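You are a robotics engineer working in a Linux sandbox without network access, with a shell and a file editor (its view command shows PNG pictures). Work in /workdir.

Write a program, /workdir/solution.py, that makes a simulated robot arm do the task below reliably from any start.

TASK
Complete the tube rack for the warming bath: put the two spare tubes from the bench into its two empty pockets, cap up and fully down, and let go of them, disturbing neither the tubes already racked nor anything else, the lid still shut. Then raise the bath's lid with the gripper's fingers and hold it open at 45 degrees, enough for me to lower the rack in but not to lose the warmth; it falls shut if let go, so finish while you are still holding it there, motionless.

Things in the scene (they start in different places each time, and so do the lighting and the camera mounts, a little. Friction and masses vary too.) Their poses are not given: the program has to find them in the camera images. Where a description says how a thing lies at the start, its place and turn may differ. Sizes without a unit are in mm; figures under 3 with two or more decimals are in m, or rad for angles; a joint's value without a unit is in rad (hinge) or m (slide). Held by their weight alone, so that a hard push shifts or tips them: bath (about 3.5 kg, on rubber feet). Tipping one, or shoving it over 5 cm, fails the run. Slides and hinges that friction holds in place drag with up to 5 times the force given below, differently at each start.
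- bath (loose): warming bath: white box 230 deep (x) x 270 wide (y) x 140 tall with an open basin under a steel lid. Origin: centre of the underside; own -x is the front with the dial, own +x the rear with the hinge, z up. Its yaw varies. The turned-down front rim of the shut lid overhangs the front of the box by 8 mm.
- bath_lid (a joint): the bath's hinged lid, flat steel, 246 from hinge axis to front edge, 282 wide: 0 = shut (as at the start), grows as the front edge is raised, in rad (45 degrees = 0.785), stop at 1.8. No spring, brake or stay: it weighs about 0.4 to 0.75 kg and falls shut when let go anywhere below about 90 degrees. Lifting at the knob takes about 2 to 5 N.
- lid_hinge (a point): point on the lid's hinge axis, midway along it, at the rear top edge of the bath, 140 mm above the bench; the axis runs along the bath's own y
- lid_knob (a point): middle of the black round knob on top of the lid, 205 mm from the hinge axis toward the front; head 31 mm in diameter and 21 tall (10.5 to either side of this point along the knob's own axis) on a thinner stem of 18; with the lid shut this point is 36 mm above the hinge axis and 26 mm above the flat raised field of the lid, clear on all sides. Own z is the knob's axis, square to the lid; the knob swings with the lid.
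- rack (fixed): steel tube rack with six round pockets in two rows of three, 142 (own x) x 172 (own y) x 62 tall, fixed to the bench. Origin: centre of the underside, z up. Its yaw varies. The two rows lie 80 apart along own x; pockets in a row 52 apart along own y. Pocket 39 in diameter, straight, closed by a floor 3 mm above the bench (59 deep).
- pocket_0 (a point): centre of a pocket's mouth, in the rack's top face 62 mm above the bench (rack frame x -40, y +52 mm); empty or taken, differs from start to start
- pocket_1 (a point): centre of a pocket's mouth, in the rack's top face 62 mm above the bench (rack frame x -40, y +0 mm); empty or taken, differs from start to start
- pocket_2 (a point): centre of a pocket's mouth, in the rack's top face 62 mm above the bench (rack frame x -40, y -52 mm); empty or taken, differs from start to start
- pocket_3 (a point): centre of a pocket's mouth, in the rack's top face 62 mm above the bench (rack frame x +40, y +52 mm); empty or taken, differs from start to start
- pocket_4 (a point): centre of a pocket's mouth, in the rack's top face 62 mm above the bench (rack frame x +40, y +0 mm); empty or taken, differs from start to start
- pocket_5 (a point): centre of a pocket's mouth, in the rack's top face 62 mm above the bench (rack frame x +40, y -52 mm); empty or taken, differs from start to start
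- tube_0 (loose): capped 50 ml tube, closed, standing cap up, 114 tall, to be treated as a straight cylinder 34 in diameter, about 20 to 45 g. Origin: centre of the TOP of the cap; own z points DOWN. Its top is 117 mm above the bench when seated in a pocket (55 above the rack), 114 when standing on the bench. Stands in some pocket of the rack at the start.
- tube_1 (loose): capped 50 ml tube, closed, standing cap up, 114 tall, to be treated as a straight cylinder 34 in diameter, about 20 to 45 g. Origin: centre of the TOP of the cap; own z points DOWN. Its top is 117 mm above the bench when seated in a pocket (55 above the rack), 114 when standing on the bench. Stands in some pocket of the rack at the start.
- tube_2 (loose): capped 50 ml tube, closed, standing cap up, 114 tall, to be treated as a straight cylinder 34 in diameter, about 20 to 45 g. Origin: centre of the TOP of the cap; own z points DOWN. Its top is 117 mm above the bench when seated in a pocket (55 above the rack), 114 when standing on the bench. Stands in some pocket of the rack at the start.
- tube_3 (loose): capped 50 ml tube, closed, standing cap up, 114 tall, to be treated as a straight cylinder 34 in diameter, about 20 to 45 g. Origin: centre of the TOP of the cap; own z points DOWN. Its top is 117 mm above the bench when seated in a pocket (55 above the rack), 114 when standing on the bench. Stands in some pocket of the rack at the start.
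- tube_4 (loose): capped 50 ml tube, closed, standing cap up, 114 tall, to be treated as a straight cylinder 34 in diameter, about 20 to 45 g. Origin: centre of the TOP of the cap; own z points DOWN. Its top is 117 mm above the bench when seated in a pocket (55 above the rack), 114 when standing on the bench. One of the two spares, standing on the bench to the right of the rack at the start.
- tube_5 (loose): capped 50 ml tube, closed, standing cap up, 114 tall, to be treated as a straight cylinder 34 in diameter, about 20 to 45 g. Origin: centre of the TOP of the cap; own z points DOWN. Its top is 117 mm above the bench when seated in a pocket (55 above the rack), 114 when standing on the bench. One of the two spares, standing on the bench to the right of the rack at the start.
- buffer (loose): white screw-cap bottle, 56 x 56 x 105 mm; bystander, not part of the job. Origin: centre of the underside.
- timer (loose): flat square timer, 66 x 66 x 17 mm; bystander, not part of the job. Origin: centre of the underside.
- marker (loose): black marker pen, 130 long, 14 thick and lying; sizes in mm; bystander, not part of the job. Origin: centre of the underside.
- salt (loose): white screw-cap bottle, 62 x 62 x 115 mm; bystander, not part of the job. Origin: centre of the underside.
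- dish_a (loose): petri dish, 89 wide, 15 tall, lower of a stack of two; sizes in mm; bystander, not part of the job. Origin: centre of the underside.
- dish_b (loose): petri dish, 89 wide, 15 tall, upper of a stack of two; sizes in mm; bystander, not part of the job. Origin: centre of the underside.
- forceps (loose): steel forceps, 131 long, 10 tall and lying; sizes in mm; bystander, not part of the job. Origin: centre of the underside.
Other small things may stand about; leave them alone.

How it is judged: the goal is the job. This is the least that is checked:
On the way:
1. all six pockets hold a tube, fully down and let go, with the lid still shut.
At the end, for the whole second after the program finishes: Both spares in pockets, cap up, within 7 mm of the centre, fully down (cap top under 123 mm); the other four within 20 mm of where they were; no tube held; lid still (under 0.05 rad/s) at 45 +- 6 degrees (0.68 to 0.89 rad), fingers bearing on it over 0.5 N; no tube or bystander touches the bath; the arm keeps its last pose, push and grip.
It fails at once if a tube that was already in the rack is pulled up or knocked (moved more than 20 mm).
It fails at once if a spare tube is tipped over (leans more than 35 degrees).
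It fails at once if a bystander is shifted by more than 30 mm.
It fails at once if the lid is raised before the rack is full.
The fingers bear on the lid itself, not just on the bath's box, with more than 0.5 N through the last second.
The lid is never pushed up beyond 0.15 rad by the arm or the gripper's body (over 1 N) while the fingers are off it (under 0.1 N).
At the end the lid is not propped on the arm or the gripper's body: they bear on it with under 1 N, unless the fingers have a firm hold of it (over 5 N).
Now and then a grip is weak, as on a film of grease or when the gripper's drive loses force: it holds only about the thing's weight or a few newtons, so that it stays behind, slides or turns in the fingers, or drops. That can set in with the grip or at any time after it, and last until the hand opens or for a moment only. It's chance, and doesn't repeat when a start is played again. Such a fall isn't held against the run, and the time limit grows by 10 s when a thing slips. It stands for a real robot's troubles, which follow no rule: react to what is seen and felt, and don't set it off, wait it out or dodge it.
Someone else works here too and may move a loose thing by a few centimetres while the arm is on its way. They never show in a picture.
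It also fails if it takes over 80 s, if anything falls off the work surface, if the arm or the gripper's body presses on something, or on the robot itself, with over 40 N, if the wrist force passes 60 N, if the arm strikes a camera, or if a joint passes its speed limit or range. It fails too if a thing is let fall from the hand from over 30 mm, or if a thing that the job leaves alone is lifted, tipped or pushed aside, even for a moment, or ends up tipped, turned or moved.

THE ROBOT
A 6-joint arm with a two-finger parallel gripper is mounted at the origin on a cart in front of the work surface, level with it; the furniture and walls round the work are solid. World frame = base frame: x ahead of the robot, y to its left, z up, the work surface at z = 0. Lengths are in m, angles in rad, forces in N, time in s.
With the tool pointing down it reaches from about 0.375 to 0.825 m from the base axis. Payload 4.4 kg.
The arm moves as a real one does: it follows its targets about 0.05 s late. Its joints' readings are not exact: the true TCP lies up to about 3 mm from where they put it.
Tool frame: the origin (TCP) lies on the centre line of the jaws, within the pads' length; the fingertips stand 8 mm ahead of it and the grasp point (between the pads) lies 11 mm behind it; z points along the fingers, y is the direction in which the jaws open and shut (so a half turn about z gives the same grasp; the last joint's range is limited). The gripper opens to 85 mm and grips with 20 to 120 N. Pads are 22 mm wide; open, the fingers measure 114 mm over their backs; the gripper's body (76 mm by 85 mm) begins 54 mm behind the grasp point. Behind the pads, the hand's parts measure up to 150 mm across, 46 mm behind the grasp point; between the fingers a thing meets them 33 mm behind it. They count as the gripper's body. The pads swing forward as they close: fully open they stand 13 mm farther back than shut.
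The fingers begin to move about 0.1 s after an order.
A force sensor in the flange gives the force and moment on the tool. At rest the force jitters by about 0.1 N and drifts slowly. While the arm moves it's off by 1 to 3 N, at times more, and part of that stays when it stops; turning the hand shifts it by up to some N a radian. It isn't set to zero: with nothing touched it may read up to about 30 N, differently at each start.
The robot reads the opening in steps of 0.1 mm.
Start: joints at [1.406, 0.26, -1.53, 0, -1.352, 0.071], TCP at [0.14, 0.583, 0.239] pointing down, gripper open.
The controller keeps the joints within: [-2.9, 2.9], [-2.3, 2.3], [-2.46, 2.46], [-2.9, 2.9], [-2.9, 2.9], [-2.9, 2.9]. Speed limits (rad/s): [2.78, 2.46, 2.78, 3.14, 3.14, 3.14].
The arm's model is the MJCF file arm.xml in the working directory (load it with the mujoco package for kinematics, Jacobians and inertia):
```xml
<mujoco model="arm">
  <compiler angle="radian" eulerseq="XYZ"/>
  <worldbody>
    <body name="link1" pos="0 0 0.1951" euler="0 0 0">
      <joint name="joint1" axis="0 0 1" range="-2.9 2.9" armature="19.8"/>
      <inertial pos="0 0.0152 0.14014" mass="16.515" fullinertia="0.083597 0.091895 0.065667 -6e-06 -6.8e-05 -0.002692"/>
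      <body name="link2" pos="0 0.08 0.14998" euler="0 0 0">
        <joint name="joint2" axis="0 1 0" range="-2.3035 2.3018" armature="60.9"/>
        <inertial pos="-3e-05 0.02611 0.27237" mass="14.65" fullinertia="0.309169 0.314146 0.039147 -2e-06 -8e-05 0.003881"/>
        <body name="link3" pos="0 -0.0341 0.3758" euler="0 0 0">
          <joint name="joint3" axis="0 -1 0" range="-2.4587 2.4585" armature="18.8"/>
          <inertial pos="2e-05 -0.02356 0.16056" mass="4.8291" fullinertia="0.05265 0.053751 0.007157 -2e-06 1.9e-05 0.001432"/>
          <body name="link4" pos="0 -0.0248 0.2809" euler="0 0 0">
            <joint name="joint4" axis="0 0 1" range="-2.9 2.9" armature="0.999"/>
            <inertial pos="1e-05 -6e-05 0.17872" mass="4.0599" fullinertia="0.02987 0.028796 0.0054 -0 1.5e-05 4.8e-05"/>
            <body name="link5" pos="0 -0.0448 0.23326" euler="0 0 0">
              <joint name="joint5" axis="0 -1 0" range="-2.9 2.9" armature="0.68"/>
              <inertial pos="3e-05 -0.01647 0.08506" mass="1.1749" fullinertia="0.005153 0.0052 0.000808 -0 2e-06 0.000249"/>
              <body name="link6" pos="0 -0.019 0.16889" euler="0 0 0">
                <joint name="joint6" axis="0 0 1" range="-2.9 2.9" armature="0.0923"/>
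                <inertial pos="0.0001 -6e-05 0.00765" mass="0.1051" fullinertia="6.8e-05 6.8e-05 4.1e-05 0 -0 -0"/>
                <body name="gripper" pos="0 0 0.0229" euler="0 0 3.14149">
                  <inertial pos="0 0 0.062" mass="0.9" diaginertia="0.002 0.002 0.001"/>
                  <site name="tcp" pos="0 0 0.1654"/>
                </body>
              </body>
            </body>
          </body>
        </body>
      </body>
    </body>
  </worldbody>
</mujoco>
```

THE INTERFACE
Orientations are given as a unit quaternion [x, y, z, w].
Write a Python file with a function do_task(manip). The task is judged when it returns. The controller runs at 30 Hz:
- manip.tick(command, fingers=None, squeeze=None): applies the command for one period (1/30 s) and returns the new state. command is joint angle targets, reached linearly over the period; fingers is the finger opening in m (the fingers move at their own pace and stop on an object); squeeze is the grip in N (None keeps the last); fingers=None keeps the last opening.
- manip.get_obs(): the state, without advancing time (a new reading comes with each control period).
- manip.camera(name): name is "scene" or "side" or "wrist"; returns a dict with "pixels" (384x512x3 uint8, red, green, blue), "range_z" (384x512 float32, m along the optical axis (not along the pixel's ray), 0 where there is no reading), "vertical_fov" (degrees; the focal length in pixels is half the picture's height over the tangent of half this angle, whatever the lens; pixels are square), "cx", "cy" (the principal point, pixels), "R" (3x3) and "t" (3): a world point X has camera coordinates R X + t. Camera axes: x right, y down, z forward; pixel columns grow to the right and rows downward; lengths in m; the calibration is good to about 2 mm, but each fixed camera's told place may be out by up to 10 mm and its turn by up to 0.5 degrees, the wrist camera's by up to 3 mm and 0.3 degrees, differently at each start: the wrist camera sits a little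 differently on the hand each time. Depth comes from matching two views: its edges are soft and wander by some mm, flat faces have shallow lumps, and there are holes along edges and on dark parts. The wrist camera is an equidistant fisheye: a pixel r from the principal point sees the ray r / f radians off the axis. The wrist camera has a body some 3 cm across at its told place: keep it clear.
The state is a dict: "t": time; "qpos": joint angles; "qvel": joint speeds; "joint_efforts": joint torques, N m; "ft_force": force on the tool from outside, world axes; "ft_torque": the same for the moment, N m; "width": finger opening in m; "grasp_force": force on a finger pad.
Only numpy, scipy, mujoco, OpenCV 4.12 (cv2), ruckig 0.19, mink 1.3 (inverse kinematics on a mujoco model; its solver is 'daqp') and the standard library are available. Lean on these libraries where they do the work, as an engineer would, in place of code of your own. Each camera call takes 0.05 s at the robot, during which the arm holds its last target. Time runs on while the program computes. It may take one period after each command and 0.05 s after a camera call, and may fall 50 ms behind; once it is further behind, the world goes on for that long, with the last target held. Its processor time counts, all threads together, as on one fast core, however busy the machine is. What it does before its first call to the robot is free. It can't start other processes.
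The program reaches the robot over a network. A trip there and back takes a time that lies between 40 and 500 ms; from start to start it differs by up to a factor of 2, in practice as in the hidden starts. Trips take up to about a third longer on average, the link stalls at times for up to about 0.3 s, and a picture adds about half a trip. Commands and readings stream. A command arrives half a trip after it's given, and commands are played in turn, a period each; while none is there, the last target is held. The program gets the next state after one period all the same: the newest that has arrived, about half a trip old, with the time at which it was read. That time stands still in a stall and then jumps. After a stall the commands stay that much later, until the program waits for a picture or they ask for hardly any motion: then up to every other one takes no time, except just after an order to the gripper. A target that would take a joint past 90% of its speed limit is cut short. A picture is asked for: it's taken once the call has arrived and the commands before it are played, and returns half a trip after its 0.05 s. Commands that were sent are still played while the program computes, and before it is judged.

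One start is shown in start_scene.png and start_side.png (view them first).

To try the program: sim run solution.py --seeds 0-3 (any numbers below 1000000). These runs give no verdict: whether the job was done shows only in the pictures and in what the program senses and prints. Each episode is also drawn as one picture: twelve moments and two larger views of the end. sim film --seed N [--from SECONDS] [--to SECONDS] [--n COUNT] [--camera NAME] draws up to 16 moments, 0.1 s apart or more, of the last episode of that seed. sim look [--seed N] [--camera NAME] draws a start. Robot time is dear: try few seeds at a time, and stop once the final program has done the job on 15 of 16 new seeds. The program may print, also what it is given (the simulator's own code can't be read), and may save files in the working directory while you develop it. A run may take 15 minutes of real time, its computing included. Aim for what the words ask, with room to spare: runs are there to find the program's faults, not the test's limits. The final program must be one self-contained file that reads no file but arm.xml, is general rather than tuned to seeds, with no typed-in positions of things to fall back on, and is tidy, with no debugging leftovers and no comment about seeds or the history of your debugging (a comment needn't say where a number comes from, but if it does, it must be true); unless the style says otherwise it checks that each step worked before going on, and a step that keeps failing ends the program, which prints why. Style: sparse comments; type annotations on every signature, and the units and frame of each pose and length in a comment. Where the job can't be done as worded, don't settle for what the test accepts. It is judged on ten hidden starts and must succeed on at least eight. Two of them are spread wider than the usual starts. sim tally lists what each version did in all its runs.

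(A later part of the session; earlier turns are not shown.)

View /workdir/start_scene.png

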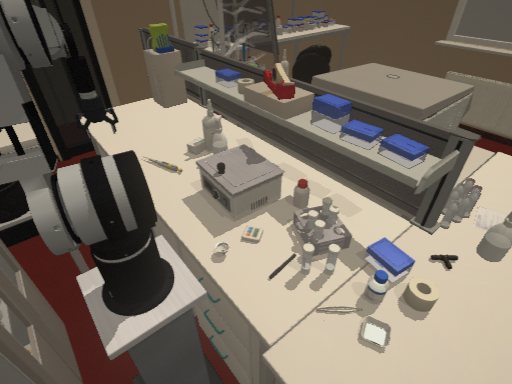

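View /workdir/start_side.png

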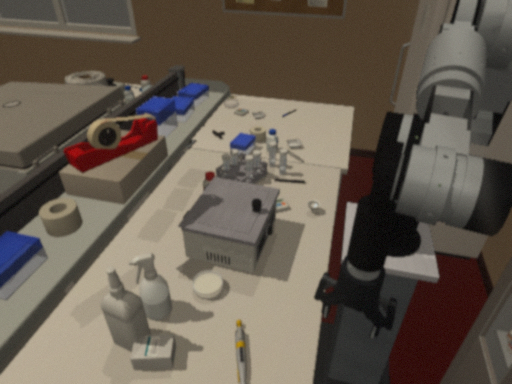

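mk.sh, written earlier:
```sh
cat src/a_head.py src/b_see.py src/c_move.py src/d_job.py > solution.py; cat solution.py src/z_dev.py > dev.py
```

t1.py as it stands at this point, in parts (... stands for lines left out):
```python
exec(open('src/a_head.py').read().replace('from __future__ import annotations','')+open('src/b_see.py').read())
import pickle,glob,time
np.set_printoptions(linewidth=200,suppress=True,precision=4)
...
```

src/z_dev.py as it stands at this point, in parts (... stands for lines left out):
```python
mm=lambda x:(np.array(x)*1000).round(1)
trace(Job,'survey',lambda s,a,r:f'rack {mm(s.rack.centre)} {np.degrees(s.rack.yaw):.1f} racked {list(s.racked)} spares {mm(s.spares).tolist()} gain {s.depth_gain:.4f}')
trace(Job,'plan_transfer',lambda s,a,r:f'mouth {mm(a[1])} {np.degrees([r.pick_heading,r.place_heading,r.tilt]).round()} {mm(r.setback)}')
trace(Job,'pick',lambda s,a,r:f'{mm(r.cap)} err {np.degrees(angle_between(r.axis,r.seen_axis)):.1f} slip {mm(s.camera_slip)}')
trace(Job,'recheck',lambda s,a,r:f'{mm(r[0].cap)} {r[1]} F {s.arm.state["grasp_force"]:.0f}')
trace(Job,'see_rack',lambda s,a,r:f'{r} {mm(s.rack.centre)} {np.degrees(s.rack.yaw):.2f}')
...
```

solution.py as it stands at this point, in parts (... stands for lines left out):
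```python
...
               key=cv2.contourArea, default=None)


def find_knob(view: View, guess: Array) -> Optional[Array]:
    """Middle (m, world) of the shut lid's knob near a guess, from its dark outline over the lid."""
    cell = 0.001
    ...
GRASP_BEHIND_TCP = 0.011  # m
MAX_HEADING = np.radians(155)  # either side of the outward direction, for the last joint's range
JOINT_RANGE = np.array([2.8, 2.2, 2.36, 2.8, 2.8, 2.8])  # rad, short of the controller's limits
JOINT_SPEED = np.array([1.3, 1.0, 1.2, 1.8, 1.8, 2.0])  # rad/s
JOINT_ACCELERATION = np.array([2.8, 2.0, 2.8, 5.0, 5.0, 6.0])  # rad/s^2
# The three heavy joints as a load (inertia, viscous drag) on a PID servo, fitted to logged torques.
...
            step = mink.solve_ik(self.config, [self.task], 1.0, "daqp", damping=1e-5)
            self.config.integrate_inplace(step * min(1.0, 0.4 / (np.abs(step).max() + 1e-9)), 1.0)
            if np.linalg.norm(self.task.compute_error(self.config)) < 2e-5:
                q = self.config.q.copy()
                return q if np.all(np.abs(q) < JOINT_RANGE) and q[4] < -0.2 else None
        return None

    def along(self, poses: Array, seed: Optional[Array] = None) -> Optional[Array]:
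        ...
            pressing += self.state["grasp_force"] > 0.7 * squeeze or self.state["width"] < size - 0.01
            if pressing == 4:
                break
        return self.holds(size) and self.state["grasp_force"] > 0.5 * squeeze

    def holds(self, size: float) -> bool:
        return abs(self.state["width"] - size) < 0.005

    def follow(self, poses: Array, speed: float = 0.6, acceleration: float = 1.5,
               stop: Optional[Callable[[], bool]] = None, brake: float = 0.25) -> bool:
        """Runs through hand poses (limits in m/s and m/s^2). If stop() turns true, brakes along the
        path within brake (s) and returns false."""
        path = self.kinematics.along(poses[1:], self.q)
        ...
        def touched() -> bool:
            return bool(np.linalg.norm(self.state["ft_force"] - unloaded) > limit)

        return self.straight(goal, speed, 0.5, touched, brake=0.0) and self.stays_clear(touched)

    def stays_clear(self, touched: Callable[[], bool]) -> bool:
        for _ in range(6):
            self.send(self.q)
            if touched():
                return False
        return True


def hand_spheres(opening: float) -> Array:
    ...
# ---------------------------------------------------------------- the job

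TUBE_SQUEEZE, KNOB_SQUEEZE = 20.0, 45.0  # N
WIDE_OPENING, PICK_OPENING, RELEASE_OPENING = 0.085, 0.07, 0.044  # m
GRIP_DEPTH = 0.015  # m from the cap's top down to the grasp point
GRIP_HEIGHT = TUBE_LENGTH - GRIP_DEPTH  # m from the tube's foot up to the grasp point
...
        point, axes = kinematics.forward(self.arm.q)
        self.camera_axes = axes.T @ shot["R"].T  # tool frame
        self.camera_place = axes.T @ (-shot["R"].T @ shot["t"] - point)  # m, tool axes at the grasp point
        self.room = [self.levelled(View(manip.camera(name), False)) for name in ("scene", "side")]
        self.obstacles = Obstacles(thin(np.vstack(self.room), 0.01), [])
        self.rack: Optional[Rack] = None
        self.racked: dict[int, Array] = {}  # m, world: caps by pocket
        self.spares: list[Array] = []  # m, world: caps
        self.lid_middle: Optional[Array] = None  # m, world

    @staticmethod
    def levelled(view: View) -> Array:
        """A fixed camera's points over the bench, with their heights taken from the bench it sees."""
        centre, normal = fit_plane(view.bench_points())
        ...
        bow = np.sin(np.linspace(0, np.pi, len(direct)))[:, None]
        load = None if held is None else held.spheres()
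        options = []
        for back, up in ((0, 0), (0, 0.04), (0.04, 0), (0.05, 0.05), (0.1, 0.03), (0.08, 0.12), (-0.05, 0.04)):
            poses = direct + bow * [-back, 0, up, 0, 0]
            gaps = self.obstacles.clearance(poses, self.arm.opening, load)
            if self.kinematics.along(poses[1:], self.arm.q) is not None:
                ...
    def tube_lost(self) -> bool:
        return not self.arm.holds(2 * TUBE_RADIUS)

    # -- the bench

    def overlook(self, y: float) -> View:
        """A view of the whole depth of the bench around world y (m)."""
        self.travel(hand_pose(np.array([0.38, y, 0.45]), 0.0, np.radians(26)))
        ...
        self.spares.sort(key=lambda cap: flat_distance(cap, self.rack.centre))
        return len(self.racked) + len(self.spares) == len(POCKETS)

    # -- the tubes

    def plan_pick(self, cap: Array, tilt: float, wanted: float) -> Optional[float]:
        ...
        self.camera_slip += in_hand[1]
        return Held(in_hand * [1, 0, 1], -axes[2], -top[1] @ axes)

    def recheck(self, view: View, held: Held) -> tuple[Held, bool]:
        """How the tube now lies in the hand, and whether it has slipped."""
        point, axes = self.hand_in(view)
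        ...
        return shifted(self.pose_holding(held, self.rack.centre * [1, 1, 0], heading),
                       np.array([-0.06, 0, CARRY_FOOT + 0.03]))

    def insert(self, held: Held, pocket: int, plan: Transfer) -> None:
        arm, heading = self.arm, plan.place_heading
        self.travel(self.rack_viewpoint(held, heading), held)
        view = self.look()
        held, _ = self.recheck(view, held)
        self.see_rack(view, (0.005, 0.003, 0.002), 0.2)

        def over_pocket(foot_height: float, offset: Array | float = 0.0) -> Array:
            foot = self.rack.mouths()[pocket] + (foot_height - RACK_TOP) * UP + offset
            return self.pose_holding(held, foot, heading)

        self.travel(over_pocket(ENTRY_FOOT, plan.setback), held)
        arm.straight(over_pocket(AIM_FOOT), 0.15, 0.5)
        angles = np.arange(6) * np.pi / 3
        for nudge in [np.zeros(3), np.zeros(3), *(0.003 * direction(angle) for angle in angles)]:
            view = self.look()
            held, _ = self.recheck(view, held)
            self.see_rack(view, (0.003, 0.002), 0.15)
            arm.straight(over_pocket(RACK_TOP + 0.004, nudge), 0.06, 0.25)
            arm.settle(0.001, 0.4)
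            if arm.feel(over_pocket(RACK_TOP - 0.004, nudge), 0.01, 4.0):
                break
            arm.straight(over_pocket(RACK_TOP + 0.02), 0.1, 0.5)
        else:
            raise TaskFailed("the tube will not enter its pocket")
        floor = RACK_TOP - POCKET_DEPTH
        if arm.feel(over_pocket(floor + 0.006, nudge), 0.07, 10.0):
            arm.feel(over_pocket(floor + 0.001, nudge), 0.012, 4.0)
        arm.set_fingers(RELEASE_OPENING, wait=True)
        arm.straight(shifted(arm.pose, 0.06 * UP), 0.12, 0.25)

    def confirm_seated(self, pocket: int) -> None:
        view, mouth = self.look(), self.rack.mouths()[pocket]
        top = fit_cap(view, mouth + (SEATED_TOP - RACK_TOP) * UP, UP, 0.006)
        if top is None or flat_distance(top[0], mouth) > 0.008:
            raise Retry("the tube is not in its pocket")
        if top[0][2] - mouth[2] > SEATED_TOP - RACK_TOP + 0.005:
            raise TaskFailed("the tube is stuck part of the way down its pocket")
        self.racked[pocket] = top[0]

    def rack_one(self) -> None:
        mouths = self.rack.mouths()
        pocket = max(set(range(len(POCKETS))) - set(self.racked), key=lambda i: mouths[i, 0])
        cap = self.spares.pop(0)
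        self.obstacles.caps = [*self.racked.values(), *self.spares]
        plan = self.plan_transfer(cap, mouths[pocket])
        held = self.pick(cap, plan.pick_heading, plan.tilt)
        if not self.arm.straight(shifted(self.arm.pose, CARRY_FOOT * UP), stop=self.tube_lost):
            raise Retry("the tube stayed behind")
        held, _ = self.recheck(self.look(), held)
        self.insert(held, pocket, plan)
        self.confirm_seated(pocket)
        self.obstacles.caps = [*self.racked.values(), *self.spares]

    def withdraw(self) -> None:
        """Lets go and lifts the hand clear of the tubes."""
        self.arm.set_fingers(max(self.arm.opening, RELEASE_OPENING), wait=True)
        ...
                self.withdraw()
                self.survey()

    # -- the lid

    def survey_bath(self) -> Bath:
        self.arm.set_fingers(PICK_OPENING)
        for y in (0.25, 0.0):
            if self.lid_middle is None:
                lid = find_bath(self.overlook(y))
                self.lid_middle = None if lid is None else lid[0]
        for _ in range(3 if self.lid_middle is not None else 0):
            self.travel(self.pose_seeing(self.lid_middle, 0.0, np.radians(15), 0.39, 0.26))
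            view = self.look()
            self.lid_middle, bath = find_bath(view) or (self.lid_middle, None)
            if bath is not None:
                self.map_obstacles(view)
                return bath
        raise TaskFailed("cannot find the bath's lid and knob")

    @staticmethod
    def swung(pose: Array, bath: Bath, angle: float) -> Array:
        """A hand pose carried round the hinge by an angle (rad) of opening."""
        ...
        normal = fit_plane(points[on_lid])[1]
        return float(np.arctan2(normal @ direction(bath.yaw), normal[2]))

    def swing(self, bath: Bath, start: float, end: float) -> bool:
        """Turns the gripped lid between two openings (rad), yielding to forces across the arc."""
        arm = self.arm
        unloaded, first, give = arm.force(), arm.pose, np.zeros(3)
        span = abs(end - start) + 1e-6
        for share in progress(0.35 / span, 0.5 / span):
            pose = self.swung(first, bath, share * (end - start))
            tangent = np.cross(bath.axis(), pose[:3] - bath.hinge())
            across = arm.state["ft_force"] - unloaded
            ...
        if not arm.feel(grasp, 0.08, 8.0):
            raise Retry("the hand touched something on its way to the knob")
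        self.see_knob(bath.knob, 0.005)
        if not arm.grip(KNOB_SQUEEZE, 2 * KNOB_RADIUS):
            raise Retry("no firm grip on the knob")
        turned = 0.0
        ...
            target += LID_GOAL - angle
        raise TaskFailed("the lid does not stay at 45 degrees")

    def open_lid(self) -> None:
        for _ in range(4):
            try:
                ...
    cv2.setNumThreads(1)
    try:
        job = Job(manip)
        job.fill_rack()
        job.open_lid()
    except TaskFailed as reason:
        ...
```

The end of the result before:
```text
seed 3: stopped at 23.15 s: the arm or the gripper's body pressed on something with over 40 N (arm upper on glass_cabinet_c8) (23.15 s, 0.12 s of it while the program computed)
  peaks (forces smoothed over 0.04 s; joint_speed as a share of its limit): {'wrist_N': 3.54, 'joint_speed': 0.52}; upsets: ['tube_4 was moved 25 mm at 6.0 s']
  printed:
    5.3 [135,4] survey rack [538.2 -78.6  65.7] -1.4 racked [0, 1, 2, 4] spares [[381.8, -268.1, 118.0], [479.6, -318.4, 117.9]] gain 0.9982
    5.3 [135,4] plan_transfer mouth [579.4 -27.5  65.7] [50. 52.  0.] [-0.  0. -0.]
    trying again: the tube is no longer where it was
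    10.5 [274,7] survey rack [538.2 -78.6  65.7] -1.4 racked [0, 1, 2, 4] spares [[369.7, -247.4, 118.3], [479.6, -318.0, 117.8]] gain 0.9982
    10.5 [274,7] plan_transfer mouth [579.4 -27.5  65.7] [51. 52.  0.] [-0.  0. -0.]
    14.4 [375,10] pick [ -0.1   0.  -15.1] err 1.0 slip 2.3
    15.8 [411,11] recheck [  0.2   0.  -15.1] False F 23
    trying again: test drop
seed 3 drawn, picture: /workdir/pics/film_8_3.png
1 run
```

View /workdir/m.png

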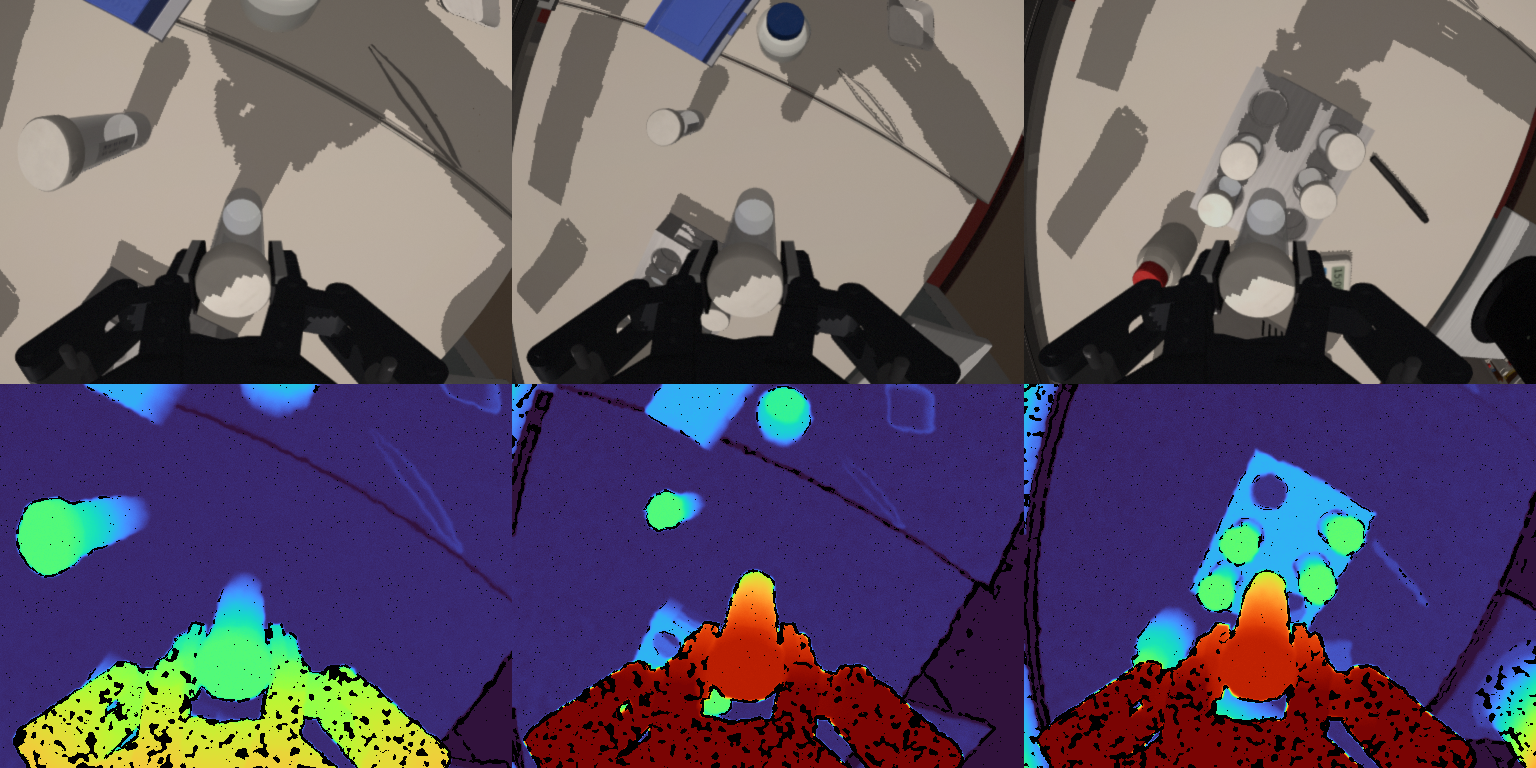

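```bash
cd /workdir; cat > t4.py <<'E'
from solution import *
import pickle,glob
np.set_printoptions(suppress=True,precision=3)
im=np.zeros((900,1500,3),np.uint8)
for fn in sorted(glob.glob('data/r_*')):
  log,pics,ev=pickle.load(open(fn,'rb'))
  for (n,k,c),col in zip(pics[:3],((255,100,0),(0,255,0),(0,0,255))):
    P=View(c,n=='wrist').solid_points();P=P[(P[:,2]>0.05)&(P[:,2]<1.1)&(abs(P[:,0]+0.2)<0.74)&(abs(P[:,1])<0.89)]
    im[((0.9-P[:,1])*500).astype(int),((P[:,0]+0.95)*500).astype(int)]=col
    P=P[abs(P[:,1])<0.8]
    im[((1.2-P[:,2])*500).astype(int),((P[:,0]+0.95)*500).astype(int)+750]=col
for x in np.arange(-0.9,0.55,0.1):
  for o in (0,750): u=int((x+0.95)*500)+o;cv2.line(im,(u,0),(u,900),(50,50,50));cv2.putText(im,f'{x:.1f}',(u-10,15),0,0.35,(255,255,255))
cv2.line(im,(0,450),(750,450),(90,90,90))
cv2.imwrite('m.png',im)
K=Kinematics()
for y in (-0.3,-0.15,0.01,0.25):
  q=K.inverse(hand_pose(np.array([0.38,y,0.45]),0,np.radians(26)));print(y,q,K.config.data.xpos[3],K.config.data.xpos[5])
for fn in sorted(glob.glob('data/r_*')):
  log,pics,ev=pickle.load(open(fn,'rb'));E=[]
  for l in log: K.forward(l[2]['qpos']);E.append(np.r_[K.config.data.xpos[3],l[2]['qpos'][1]])
  E=np.array(E);print(E[E[:,0].argmin()],E[:,0].argmin())
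E
python t4.py
```

View /workdir/m.png

View /workdir/pics/film_8_3.png

```text
-0.3 [-0.816 -0.369 -1.772  0.329 -1.424 -0.812] [-0.059  0.13   0.696] [ 0.241 -0.287  0.767]
-0.15 [-0.428 -0.66  -1.974  0.186 -1.413 -0.419] [-0.19   0.137  0.642] [ 0.235 -0.133  0.765]
0.01 [ 0.23  -0.79  -2.074 -0.101 -1.415  0.224] [-0.27  -0.016  0.61 ] [0.224 0.029 0.759]
0.25 [ 0.945 -0.475 -1.93  -0.368 -1.418  0.952] [-0.138 -0.112  0.679] [0.214 0.261 0.754]
[-0.195  0.107  0.651 -0.618] 64
[-0.195  0.109  0.651 -0.62 ] 65
[-0.195  0.106  0.652 -0.615] 64
```

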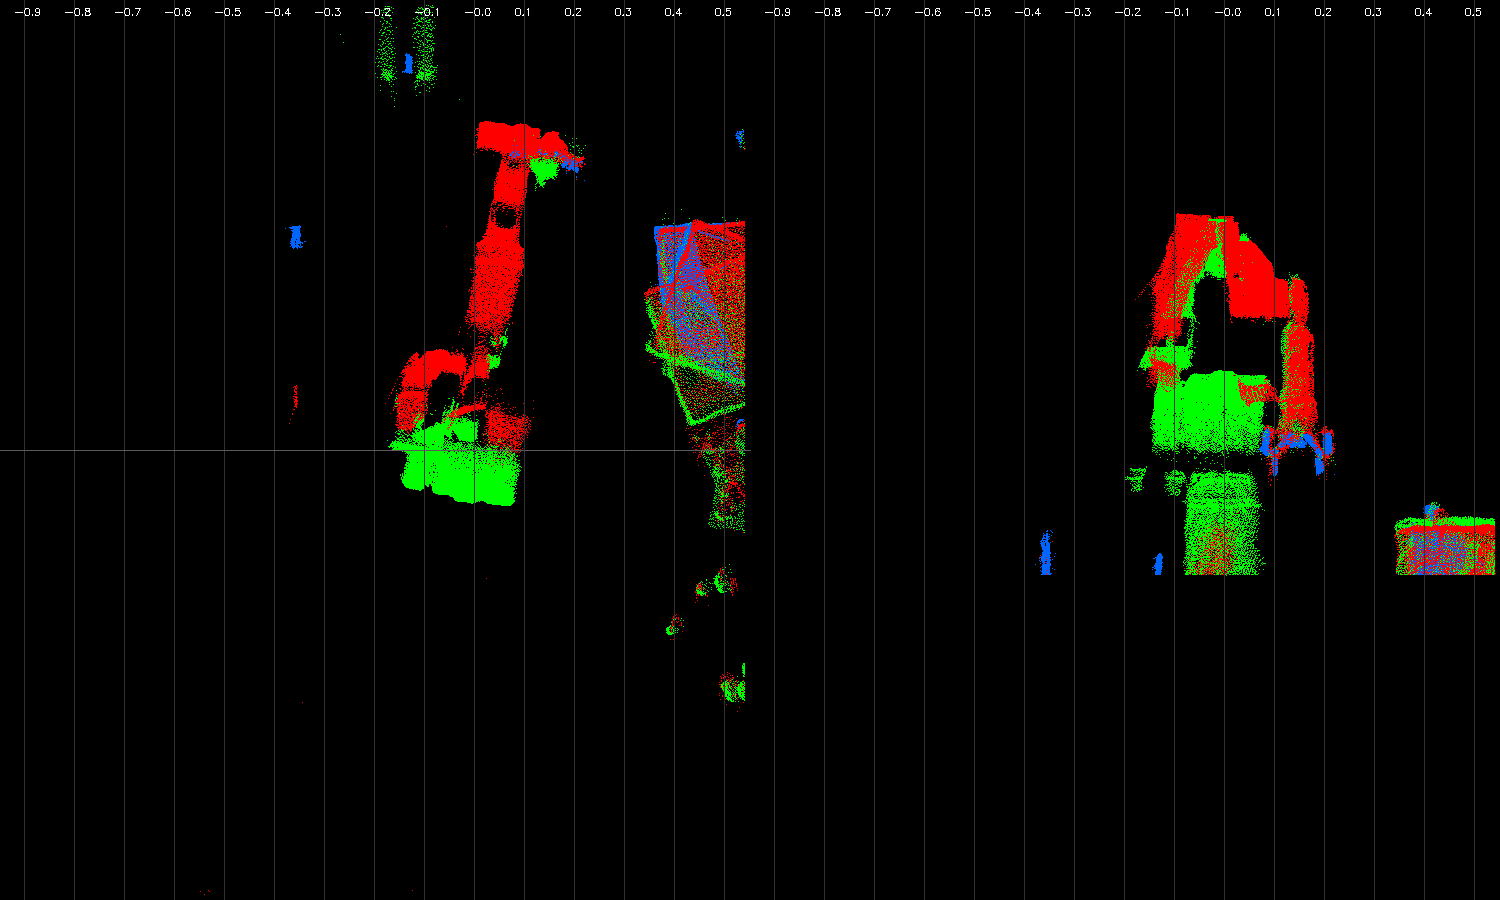

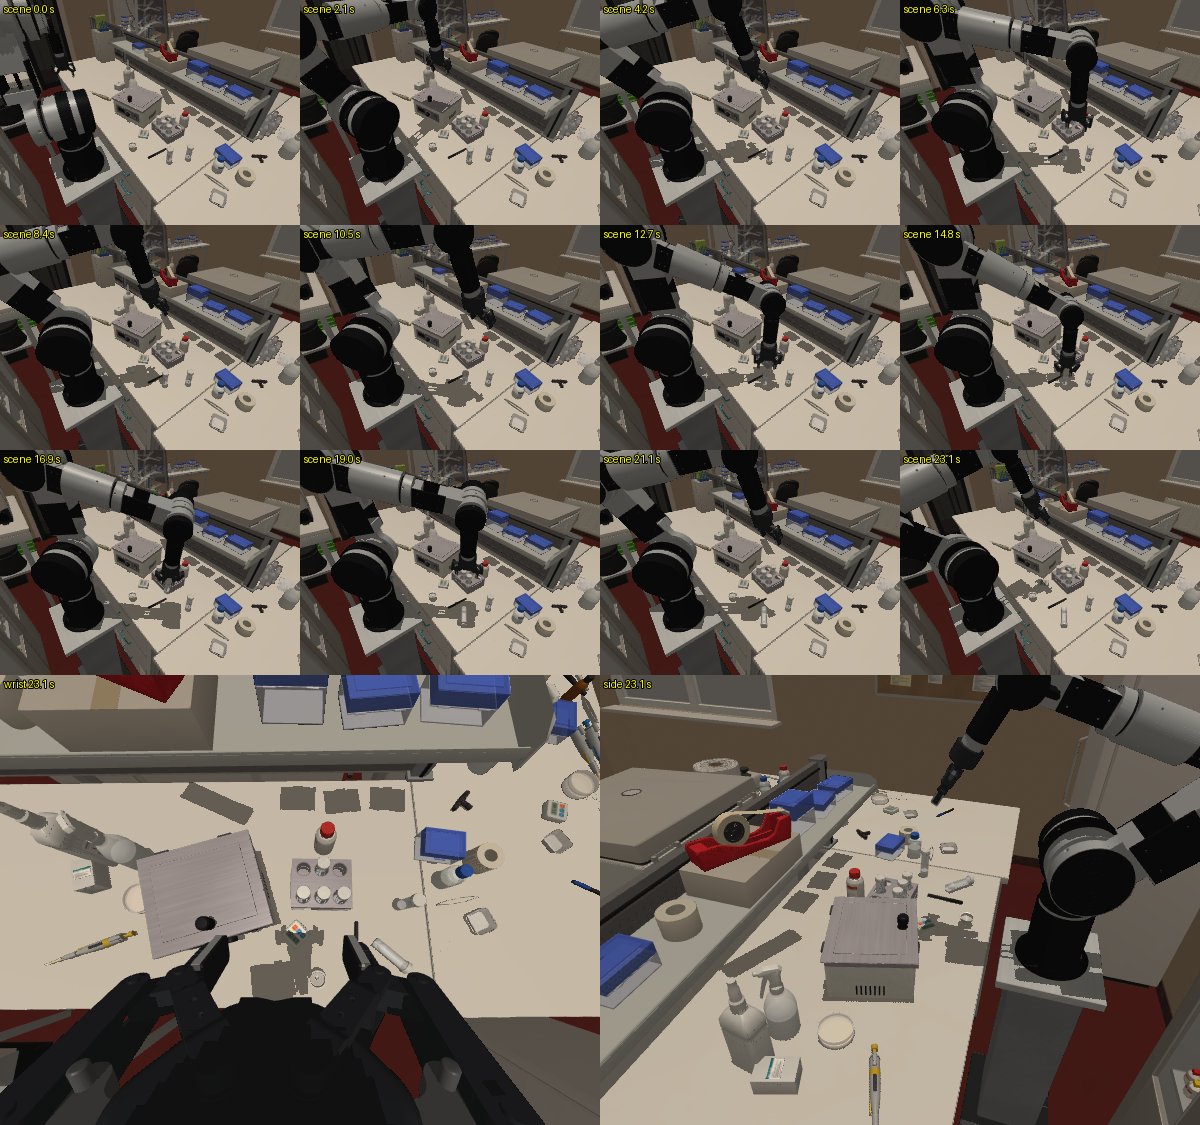

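```bash
cd /workdir; python - <<'E'
s=open('src/b_see.py').read()
s=s.replace('''def find_knob(''','''def find_fallen(view: View, low: Array, high: Array) -> list[tuple[Array, Array]]:
    """Tubes lying on the bench within a level box: centre of the cap's top (m, world), and the
    direction from cap to foot."""
    cell = 0.002
    bench = np.median(view.bench_points()[:, 2])
    grid, rise = view.plan(low, high, bench + 0.027, cell)
    mask = cv2.morphologyEx(clean((rise > -0.008) & (rise < 0.012)), cv2.MORPH_OPEN,
                            cv2.getStructuringElement(cv2.MORPH_ELLIPSE, (7, 7)))
    count, labels = cv2.connectedComponents(mask)
    tubes = []
    for label in range(1, count):
        points = view.sample(view.points, grid[labels == label][None])[0].astype(float)
        points = points[np.isfinite(points[:, 2])]
        if len(points) < 200:
            continue
        middle = points.mean(0)
        axis = np.r_[np.linalg.eigh(np.cov(points[:, :2].T))[1][:, 1], 0.0]
        along, across = (points - middle) @ axis, (points - middle) @ np.cross(UP, axis)
        if not (0.09 < np.ptp(along) < 0.128 and np.ptp(across) < 0.045):
            continue
        ends = [np.percentile(points[end, 2], 85) - bench
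                for end in (along < along.min() + 0.014, along > along.max() - 0.014)]
        if 0.029 < max(ends) < 0.04:
            sign = 1.0 if ends[0] > ends[1] else -1.0
            cap = middle + sign * axis * np.min(sign * along)
            tubes.append((np.r_[cap[:2], bench + TUBE_RADIUS], sign * axis))
    return tubes


def find_knob(''')
open('src/b_see.py','w').write(s)

s=open('src/c_move.py').read()
s=s.replace('''JOINT_SPEED =''','''ELBOW_BACK = -0.2  # m, least world x of the elbow: there is furniture close behind the cart
JOINT_SPEED =''',1)
s=s.replace('''                q = self.config.q.copy()
                return q if np.all(np.abs(q) < JOINT_RANGE) and q[4] < -0.2 else None
''','''                q, elbow = self.config.q.copy(), self.config.data.body("link3").xpos
                return q if np.all(np.abs(q) < JOINT_RANGE) and q[4] < -0.2 and elbow[0] > ELBOW_BACK else None
''')
s=s.replace('''        return self.holds(size) and self.state["grasp_force"] > 0.5 * squeeze
''','''        return self.holds_firmly(size, squeeze)
''').replace('''        return abs(self.state["width"] - size) < 0.005
''','''        return abs(self.state["width"] - size) < 0.005

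    def holds_firmly(self, size: float, squeeze: float) -> bool:
        return self.holds(size) and self.state["grasp_force"] > 0.5 * squeeze
''')
s=s.replace('''        return self.straight(goal, speed, 0.5, touched, brake=0.0) and self.stays_clear(touched)

    def stays_clear(self, touched: Callable[[], bool]) -> bool:
        for _ in range(6):
            self.send(self.q)
            if touched():
                return False
        return True
''','''        clear = self.straight(goal, speed, 0.5, touched, brake=0.0)
        for _ in range(6):
            if clear:
                self.send(self.q)
                clear = not touched()
        if not clear:
            self.pose[:3] = self.kinematics.forward(self.state["qpos"])[0]
            self.send(np.array(self.state["qpos"]))
        return clear
''')
open('src/c_move.py','w').write(s)

s=open('src/d_job.py').read()
def between(a,b,new):
    global s
    i=s.index(a);j=s.index(b,i);s=s[:i]+new+s[j:]
s=s.replace('''        self.room = [self.levelled(View(manip.camera(name), False)) for name in ("scene", "side")]
        self.obstacles = Obstacles(thin(np.vstack(self.room), 0.01), [])
''','''        self.room = [self.levelled(View(manip.camera(name), False)) for name in ("scene", "side")]
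        self.obstacles = Obstacles(np.vstack(self.room), [])
''').replace('''        self.lid_middle: Optional[Array] = None  # m, world
''','''        self.fallen: list[tuple[Array, Array]] = []  # as from find_fallen
        self.last_stand: Optional[Array] = None  # m, world: where the latest spare stood on the bench
        self.lid_middle: Optional[Array] = None  # m, world
''')
s=s.replace('(0.08, 0.12), (-0.05, 0.04)):','(0.08, 0.12),\n                         (-0.05, 0.04), (-0.1, 0.06)):')
between('    def overlook(','    # -- the tubes','''    def overlook(self, x: float, y: float, tilt: float) -> View:
        """A view from high over a world place (m), with the hand tilted (rad) away from the robot."""
        self.travel(hand_pose(np.array([x, y, 0.45]), 0.0, tilt))
        return self.look()

    def without_hand(self, view: View) -> Array:
        points = view.solid_points()[::2]
        return over_bench(points[np.linalg.norm(points - self.arm.pose[:3], axis=1) > 0.13])

    def get_bearings(self) -> None:
        """Scales the depth readings by the bench, lines the fixed cameras up on the shelf, and spots the lid."""
        view = self.overlook(0.42, 0.25, np.radians(28))
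        self.depth_gain = view.origin[2] / (view.origin[2] - np.median(view.bench_points()[:, 2]))
        view = View(view.shot, True, self.depth_gain)
        self.lid_middle = (find_bath(view) or (None,))[0]
        near = self.without_hand(view)
        front = shelf_front(near)
        for points in self.room:
            told = shelf_front(points)
            if front is not None and told is not None:
                points[:, 0] -= np.clip(told - front, -0.02, 0.02)
        self.room.append(thin(near[near[:, 2] > 0.25], 0.008))

    def map_obstacles(self, view: View) -> None:
        room = np.vstack(self.room)
        unseen = (room[:, 2] > 0.21) | (np.abs(room[:, 1] - view.origin[1]) > 0.45)
        points = thin(np.vstack([self.without_hand(view), room[unseen]]), 0.006)
        modelled = self.rack.covers(points, 0.008)
        for cap in self.spares:
            modelled |= flat_distance(points, cap) < 0.03
        for cap, axis in self.fallen:
            for along in np.linspace(0, TUBE_LENGTH, 8):
                modelled |= (flat_distance(points, cap + along * axis) < 0.024) & (points[:, 2] < 0.045)
        points = points[~modelled | (points[:, 2] > 0.14)]
        face = np.mgrid[-1:1:15j, -1:1:18j].reshape(2, -1).T * RACK_HALF
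        # Surfaces are seen from above only, so they are given some thickness.
        points = np.vstack([points, points - 0.015 * UP, points - 0.03 * UP, self.rack.to_world(face)])
        self.obstacles = Obstacles(thin(points, 0.006), [*self.racked.values(), *self.spares])

    def survey(self) -> None:
        """Finds the rack, which pockets are taken, and the spare tubes."""
        self.arm.set_fingers(WIDE_OPENING)
        for x, y, tilt in ((0.39, -0.18, 0.25), (0.34, -0.33, 0.1), (0.48, -0.25, 0.3), (0.38, -0.03, 0.1)):
            view = self.overlook(x, y, tilt)
            if self.rack is None:
                view = self.first_find_rack(view)
            if self.rack is not None and self.count_tubes(view):
                self.map_obstacles(view)
                return
        raise TaskFailed("cannot find the rack" if self.rack is None else "cannot find a tube for each pocket")

    def first_find_rack(self, view: View) -> View:
        """Finds the rack and, from its known size, a better scale for the depth readings."""
        rack = find_rack(view)
        if rack is not None:
            rack, size, agreement = refine_rack(view, rack, (0.006, 0.004, 0.003, 0.002))
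            if agreement > 0.25:
                self.depth_gain /= size
                view = View(view.shot, True, self.depth_gain)
                self.rack = refine_rack(view, rack, (0.004, 0.002))[0]
        return view

    def count_tubes(self, view: View) -> bool:
        low, high = np.array([0.18, -0.75]), np.array([0.85, 0.35])
        caps = find_caps(view, low, high)
        self.racked = {pocket: cap for pocket, mouth in enumerate(self.rack.mouths())
                       for cap in caps if flat_distance(cap, mouth) < 0.012}
        self.spares = [cap for cap in caps if not self.rack.covers(cap, 0.0) and stands_alone(view, cap)]
        self.spares.sort(key=lambda cap: flat_distance(cap, self.rack.centre))
        missing = len(POCKETS) - len(self.racked) - len(self.spares)
        self.fallen = []
        if missing == 1 and self.last_stand is not None:
            self.fallen = sorted(find_fallen(view, low, high),
                                 key=lambda tube: flat_distance(tube[0], self.last_stand))[:1]
        return missing == len(self.fallen)

''')
between('    def pick(','    def recheck(','''    def reach_for(self, cap: Array, heading: float, tilt: float) -> Array:
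        """Brings the open fingers round a standing tube, and says where its cap is (m, world)."""
        self.arm.set_fingers(PICK_OPENING)
        self.travel(hand_pose(cap + 0.045 * UP, heading, tilt))
        cap = self.see_standing(self.look(), cap)
        if not self.arm.feel(hand_pose(cap - GRIP_DEPTH * UP, heading, tilt), 0.12, 8.0):
            raise Retry("the hand touched something on its way to the tube")
        return cap

    def take(self, cap: Array) -> Optional[Held]:
        """Closes on the standing tube between the fingers; None if the grip is not firm."""
        arm = self.arm
        top = fit_cap(self.look(), cap, UP, 0.015)
        if top is None or flat_distance(top[0], cap) > 0.01:
            raise Retry("the tube is no longer where it was")
        grasp = hand_pose(top[0] - GRIP_DEPTH * UP, *arm.pose[3:])
        if np.linalg.norm(grasp - arm.pose) > 0.002:
            arm.straight(grasp, 0.05, 0.3)
            arm.settle()
        self.last_stand = top[0] - TUBE_LENGTH * UP
        if not arm.grip(TUBE_SQUEEZE, 2 * TUBE_RADIUS):
            return None
        view = self.look()
        point, axes = self.hand_in(view)
        top = fit_cap(view, top[0], UP, 0.008)
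        if top is None or self.grip_weak():
            return None
        # The jaws centre the tube, so any offset seen along them is the camera's.
        in_hand = axes.T @ (top[0] - point)
        self.camera_slip += in_hand[1]
        self.last_stand = top[0] - TUBE_LENGTH * UP
        return Held(in_hand * [1, 0, 1], -axes[2], -top[1] @ axes)

    def pick(self, cap: Array, heading: float, tilt: float) -> Held:
        """Takes a tube up to carrying height, standing it down for a new grip if the grip gives way."""
        arm = self.arm
        cap = self.reach_for(cap, heading, tilt)
        for _ in range(3):
            held = self.take(cap)
            if held is not None:
                carrying = shifted(arm.pose, CARRY_FOOT * UP)
                lifted = arm.straight(carrying, stop=self.grip_weak, brake=0.15)
                held, slipped = self.recheck(self.look(), held)
                if not slipped and not self.grip_weak():
                    if lifted or arm.straight(carrying, stop=self.tube_lost):
                        return held
                    raise Retry("the tube fell from the fingers")
                self.stand_down(held, self.last_stand, heading)
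            print("the grip on the tube gave way: gripping again")
            arm.set_fingers(PICK_OPENING, wait=True)
        raise Retry("no firm grip on the tube")

    def stand_down(self, held: Held, spot: Array, heading: float) -> None:
        """Lowers the held tube onto the bench at a spot (m, world)."""
        self.arm.straight(self.pose_holding(held, spot + 0.008 * UP, heading), 0.2, 0.6)
        if not self.tube_lost():
            self.arm.feel(self.pose_holding(held, spot - 0.002 * UP, heading), 0.012, 3.0)

''')
s=s.replace('''    # -- the bench
''','''    def grip_weak(self) -> bool:
        return not self.arm.holds_firmly(2 * TUBE_RADIUS, TUBE_SQUEEZE)

    # -- the bench
''')
between('    def insert(','    def confirm_seated(','''    def insert(self, held: Held, pocket: int, plan: Transfer) -> None:
        arm, heading = self.arm, plan.place_heading
        nudge = np.zeros(3)

        def over_pocket(foot_height: float, offset: Array | float = 0.0) -> Array:
            foot = self.rack.mouths()[pocket] + (foot_height - RACK_TOP) * UP + nudge + offset
            return self.pose_holding(held, foot, heading)

        self.travel(self.rack_viewpoint(held, heading), held)
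        view = self.look()
        held, _ = self.recheck(view, held)
        self.see_rack(view, (0.005, 0.003, 0.002), 0.2)
        self.travel(over_pocket(ENTRY_FOOT, plan.setback), held)
        arm.straight(over_pocket(AIM_FOOT), 0.15, 0.5)

        search = [0.003 * direction(heading + np.radians(angle)) for angle in (0, 180, 90, 270)]
        for nudge in [np.zeros(3), np.zeros(3), *search, 2 * search[0], 2 * search[1]]:
            view = self.look()
            held, _ = self.recheck(view, held)
            self.see_rack(view, (0.003, 0.002), 0.15)
            arm.straight(over_pocket(RACK_TOP + 0.004), 0.06, 0.25)
            arm.settle(0.001, 0.4)
            if arm.feel(over_pocket(RACK_TOP - 0.005), 0.01, 4.0):
                # A weak grip lets the tube ride up on the rim without any force to feel.
                held, _ = self.recheck(self.look(), held)
                if over_pocket(RACK_TOP - 0.002)[2] > arm.pose[2]:
                    break
            print("the tube met the pocket's rim: aiming again")
            arm.straight(over_pocket(RACK_TOP + 0.015), 0.1, 0.5)
        else:
            raise TaskFailed("the tube will not enter its pocket")

        floor = RACK_TOP - POCKET_DEPTH
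        for speed in (0.06, 0.02, 0.01):
            if arm.feel(over_pocket(floor + 0.006), speed, 10.0):
                arm.feel(over_pocket(floor + 0.001), 0.012, 4.0)
                break
            held, _ = self.recheck(self.look(), held)
            if arm.pose[2] < over_pocket(floor + 0.006)[2]:
                break
        else:
            raise TaskFailed("the tube jams in its pocket")
        arm.set_fingers(RELEASE_OPENING, wait=True)
        arm.straight(shifted(arm.pose, 0.06 * UP), 0.12, 0.25)

''')
between('        held = self.pick(cap, plan','        self.confirm_seated','''        self.insert(self.pick(cap, plan.pick_heading, plan.tilt), pocket, plan)
''')
between('    def withdraw(','    # -- the lid','''    def plan_standing_up(self, cap: Array, axis: Array) -> tuple[Array, Held, Array]:
        """For a lying tube: the hand pose that grips it, how it is then held, and the hand pose that
        has it upright above the bench."""
        along = np.arctan2(axis[1], axis[0])
        spots = [self.last_stand * [1, 1, 0], (cap + axis * TUBE_LENGTH / 2) * [1, 1, 0]]
        for tilt, side in [(np.radians(t), s) for t in (45, 35, 55, 25, 15) for s in (1, -1)]:
            point = cap + 0.02 * axis + 0.008 * UP
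            grasp = hand_pose(point, usable_heading(point, along + (side < 0) * np.pi), side * tilt)
            poses = np.array([shifted(grasp, lift * UP) for lift in (0.0, 0.07, 0.2)])
            if (self.obstacles.clearance(poses, FALLEN_OPENING).min() < MIN_GAP
                    or self.kinematics.along(poses) is None):
                continue
            axes = hand_axes(grasp)
            held = Held((cap - point) @ axes, axis @ axes, axis @ axes)
            for spot in spots:
                for heading in sorted(headings_at(spot), key=lambda h: abs(h - grasp[3])):
                    poses = np.array([self.pose_holding(held, spot + lift * UP, heading) for lift in (0.0, 0.07, 0.14)])
                    if (self.obstacles.clearance(poses, FALLEN_OPENING).min() > 0.012
                            and self.kinematics.along(poses) is not None):
                        return grasp, held, poses[-1]
        raise TaskFailed("a tube has fallen where the hand cannot stand it up")

    def stand_up_fallen(self) -> None:
        arm, (cap, axis) = self.arm, self.fallen[0]
        arm.set_fingers(FALLEN_OPENING)
        grasp, held, upright = self.plan_standing_up(cap, axis)
        self.travel(shifted(grasp, 0.09 * UP))
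        seen = [tube for tube in find_fallen(self.look(), cap - 0.15, cap + 0.15)
                if flat_distance(tube[0], cap) < 0.03 and tube[1] @ axis > 0.95]
        if seen:
            grasp, held, upright = self.plan_standing_up(*seen[0])
            self.travel(shifted(grasp, 0.06 * UP))
        if not (arm.feel(shifted(grasp, 0.008 * UP), 0.08, 8.0)):
            raise Retry("the hand touched something on its way to the fallen tube")
        arm.feel(grasp, 0.02, 4.0)
        if not arm.grip(2 * TUBE_SQUEEZE, 2 * TUBE_RADIUS):
            raise Retry("no firm grip on the fallen tube")
        if not arm.straight(shifted(arm.pose, 0.18 * UP), stop=self.tube_lost):
            raise Retry("the fallen tube stayed behind")
        self.travel(upright, held)
        spot = (upright[:3] + hand_axes(upright) @ held.foot()) * [1, 1, 0]
        self.stand_down(held, spot + (cap[2] - TUBE_RADIUS) * UP, upright[3])
        arm.set_fingers(FALLEN_OPENING, wait=True)

    def withdraw(self) -> None:
        """Lifts the hand clear of the tubes, first standing a tube it still has back on the bench."""
        arm = self.arm
        if not self.tube_lost() and arm.state["grasp_force"] > 0.5 and arm.pose[2] > 0.13:
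            above = hand_pose(self.last_stand + (CARRY_FOOT + GRIP_HEIGHT) * UP, *arm.pose[3:])
            arm.straight(hand_pose([*arm.pose[:2], above[2]], *arm.pose[3:]), 0.2)
            self.travel(above)
            arm.straight(shifted(above, (0.035 - CARRY_FOOT) * UP), 0.2)
            arm.feel(shifted(above, -CARRY_FOOT * UP), 0.02, 3.0)
        in_rack = self.rack.covers(arm.pose, 0.02)
        arm.set_fingers(RELEASE_OPENING if in_rack else max(arm.opening, FALLEN_OPENING), wait=True)
        if arm.pose[2] < 0.16:
            arm.straight(shifted(arm.pose, (0.165 - arm.pose[2]) * UP), 0.2, 0.4)

    def fill_rack(self) -> None:
        self.survey()
        failures = 0
        while len(self.racked) < len(POCKETS):
            try:
                if not self.fallen:
                    self.rack_one()
                    continue
                print("standing a fallen tube up")
                self.stand_up_fallen()
            except Retry as trouble:
                print(f"trying again: {trouble}")
            failures += 1
            if failures > 6:
                raise TaskFailed("racking the tubes keeps going wrong")
            self.withdraw()
            self.survey()

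''')
s=s.replace('WIDE_OPENING, PICK_OPENING, RELEASE_OPENING = 0.085, 0.07, 0.044','WIDE_OPENING, PICK_OPENING, FALLEN_OPENING, RELEASE_OPENING = 0.085, 0.07, 0.056, 0.044')
between('    def survey_bath(','    @staticmethod\n    def swung','''    def survey_bath(self) -> Bath:
        self.arm.set_fingers(PICK_OPENING)
        if self.lid_middle is None:
            self.lid_middle = (find_bath(self.overlook(0.4, 0.05, 0.15)) or (None,))[0]
        for ahead in (0.26, 0.33, 0.18) if self.lid_middle is not None else ():
            poses = [self.pose_seeing(self.lid_middle, 0.0, tilt, 0.39, ahead) for tilt in (0.2, 0.1, 0.0, -0.15)]
            self.travel(next((pose for pose in poses if self.kinematics.inverse(pose) is not None), poses[-1]))
            view = self.look()
            self.lid_middle, bath = find_bath(view) or (self.lid_middle, None)
            if bath is not None:
                self.map_obstacles(view)
                return bath
        raise TaskFailed("cannot find the bath's lid and knob")

''')
s=s.replace('def swing(self, bath: Bath, start: float, end: float) -> bool:','def swing(self, bath: Bath, turn: float, unloaded: Array) -> bool:').replace('''        """Turns the gripped lid between two openings (rad), yielding to forces across the arc."""''','''        """Turns the gripped lid (rad), yielding to forces across the arc; false if the knob is lost.
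        unloaded is the wrist force (N, world) read with nothing touched."""''').replace('unloaded, first, give = arm.force(), arm.pose, np.zeros(3)','first, give = arm.pose, np.zeros(3)').replace('abs(end - start)','abs(turn)').replace('share * (end - start)','share * turn')
between('        if not arm.grip(KNOB','    def open_lid','''        unloaded = arm.force()
        if not arm.grip(KNOB_SQUEEZE, 2 * KNOB_RADIUS):
            raise Retry("no firm grip on the knob")
        angle = 0.0
        for _ in range(4):
            if not self.swing(bath, LID_GOAL - angle, unloaded):
                raise Retry("the knob slipped from the fingers")
            arm.hold(0.3)
            angle = self.lid_angle(bath, LID_GOAL)
            if angle is None or not arm.holds(2 * KNOB_RADIUS):
                raise Retry("the knob slipped from the fingers")
            if abs(angle - LID_GOAL) < np.radians(1.5):
                print(f"holding the lid at {np.degrees(angle):.1f} degrees")
                return
        raise TaskFailed("the lid does not stay at 45 degrees")

''')
s=s.replace('        job.fill_rack()','        job.get_bearings()\n        job.fill_rack()')
open('src/d_job.py','w').write(s)
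s=open('src/z_dev.py').read()
s=s.replace("trace(Job,'pick',lambda s,a,r:f'","trace(Job,'plan_standing_up',lambda s,a,r:f'{mm(a[0])} {a[1]} {r[0]} {r[2]}')\ntrace(Job,'take',lambda s,a,r:r and f'")
open('src/z_dev.py','w').write(s)
E
sh mk.sh; cat solution.py src/y_drop.py src/z_dev.py > drop.py; sim run drop.py --seeds 3
```

```text
seed 3: ran (78.49 s, 0.13 s of it while the program computed)
  peaks (forces smoothed over 0.04 s; joint_speed as a share of its limit): {'wrist_N': 28.76, 'joint_speed': 0.56}; upsets: ['tube_4 was moved 25 mm at 5.8 s']
  printed:
    4.8 [125,4] survey rack [537.4 -79.5  68.7] -1.4 racked [0, 1, 2, 4] spares [[479.5, -312.7, 119.9], [382.2, -265.1, 120.5]] gain 0.9922
    4.8 [125,4] plan_transfer mouth [578.6 -28.5  68.7] [62. 62.  0.] [-0.  0. -0.]
    9.6 [246,7] take [  0.1   0.  -14.6] err 1.0 slip 2.2
    10.9 [281,8] recheck [  0.4   0.  -14.6] False F 23
    trying again: test drop
    15.3 [406,9] survey rack [537.4 -79.5  68.7] -1.4 racked [0, 1, 2, 4] spares [[370.1, -243.0, 120.8]] gain 0.9922
    standing a fallen tube up
    15.5 [407,9] plan_standing_up [ 447.8 -418.3   24.1] [0.2333 0.9724 0.    ] [ 0.4524 -0.3988  0.0321  1.3353  0.7854] [ 0.4886 -0.3102  0.234   1.2535 -0.7854]
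    18.8 [507,10] plan_standing_up [ 450.9 -422.5   22.2] [0.2383 0.9712 0.    ] [ 0.4557 -0.4031  0.0302  1.3301  0.7854] [ 0.4886 -0.3102  0.234   1.2535 -0.7854]
    32.1 [900,11] survey rack [537.4 -79.5  68.7] -1.4 racked [0, 1, 2, 4] spares [[369.8, -243.6, 120.4], [484.1, -313.8, 119.9]] gain 0.9922
    32.1 [900,11] plan_transfer mouth [578.6 -28.5  68.7] [-68. -68.   0.] [-0.  0. -0.]
    36.7 [1021,14] take [  0.7  -0.  -14.4] err 0.4 slip 2.1
    38.1 [1057,15] recheck [  0.7   0.1 -14.3] False F 21
    39.6 [1096,16] recheck [  0.7   0.2 -14.3] False F 21
    39.6 [1096,16] see_rack True [540.7 -79.5  66.6] -1.26
    41.3 [1143,17] recheck [  0.7   0.2 -14.3] False F 21
    41.3 [1143,17] see_rack True [541.5 -78.7  65.9] -1.02
    43.4 [1199,17] feel TOUCH at [582.5 -26.7 164.6]
    the tube met the pocket's rim: aiming again
    44.2 [1223,18] recheck [  0.6   0.2 -14.3] False F 21
    44.2 [1223,18] see_rack True [541.6 -78.6  65.8] -0.95
    46.7 [1293,19] recheck [  0.6   0.1 -14.3] False F 21
    50.9 [1413,20] confirm_seated [ 1.1 -1.1 55.1]
    50.9 [1413,20] plan_transfer mouth [ 580.8 -131.2   65.8] [-58. -58.   0.] [-0.  0. -0.]
    55.0 [1518,23] take [  0.8   0.  -14.5] err 0.4 slip 2.3
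    56.3 [1553,24] recheck [  1.1  -0.2 -14.5] False F 21
    57.9 [1594,25] recheck [  0.9   0.  -14.4] False F 21
    57.9 [1594,25] see_rack True [541.1 -79.4  66.6] -1.35
    59.8 [1647,26] recheck [  1.1  -0.2 -14.5] False F 21
    59.8 [1647,26] see_rack True [541.6 -79.3  66.3] -1.21
    62.4 [1719,27] recheck [  1.   -0.  -14.4] False F 21
    66.7 [1841,28] confirm_seated [-0.8  0.7 54.6]
    68.9 [1903,29] survey_bath [420.2 191.2 181.6] 16.5
    68.9 [1903,29] plan_lid [17.  8.]
    70.4 [1940,30] see_knob [420.8 190.  180.5]
    72.0 [1982,31] see_knob [421.1 190.3 180. ]
    76.0 [2098,31] swing True
    77.0 [2127,32] lid_angle 43.76767339909745
    holding the lid at 43.8 degrees
    end 76.9667 data/r_1799219981965.pkl
seed 3 drawn, picture: /workdir/pics/film_9_3.png
1 run
```

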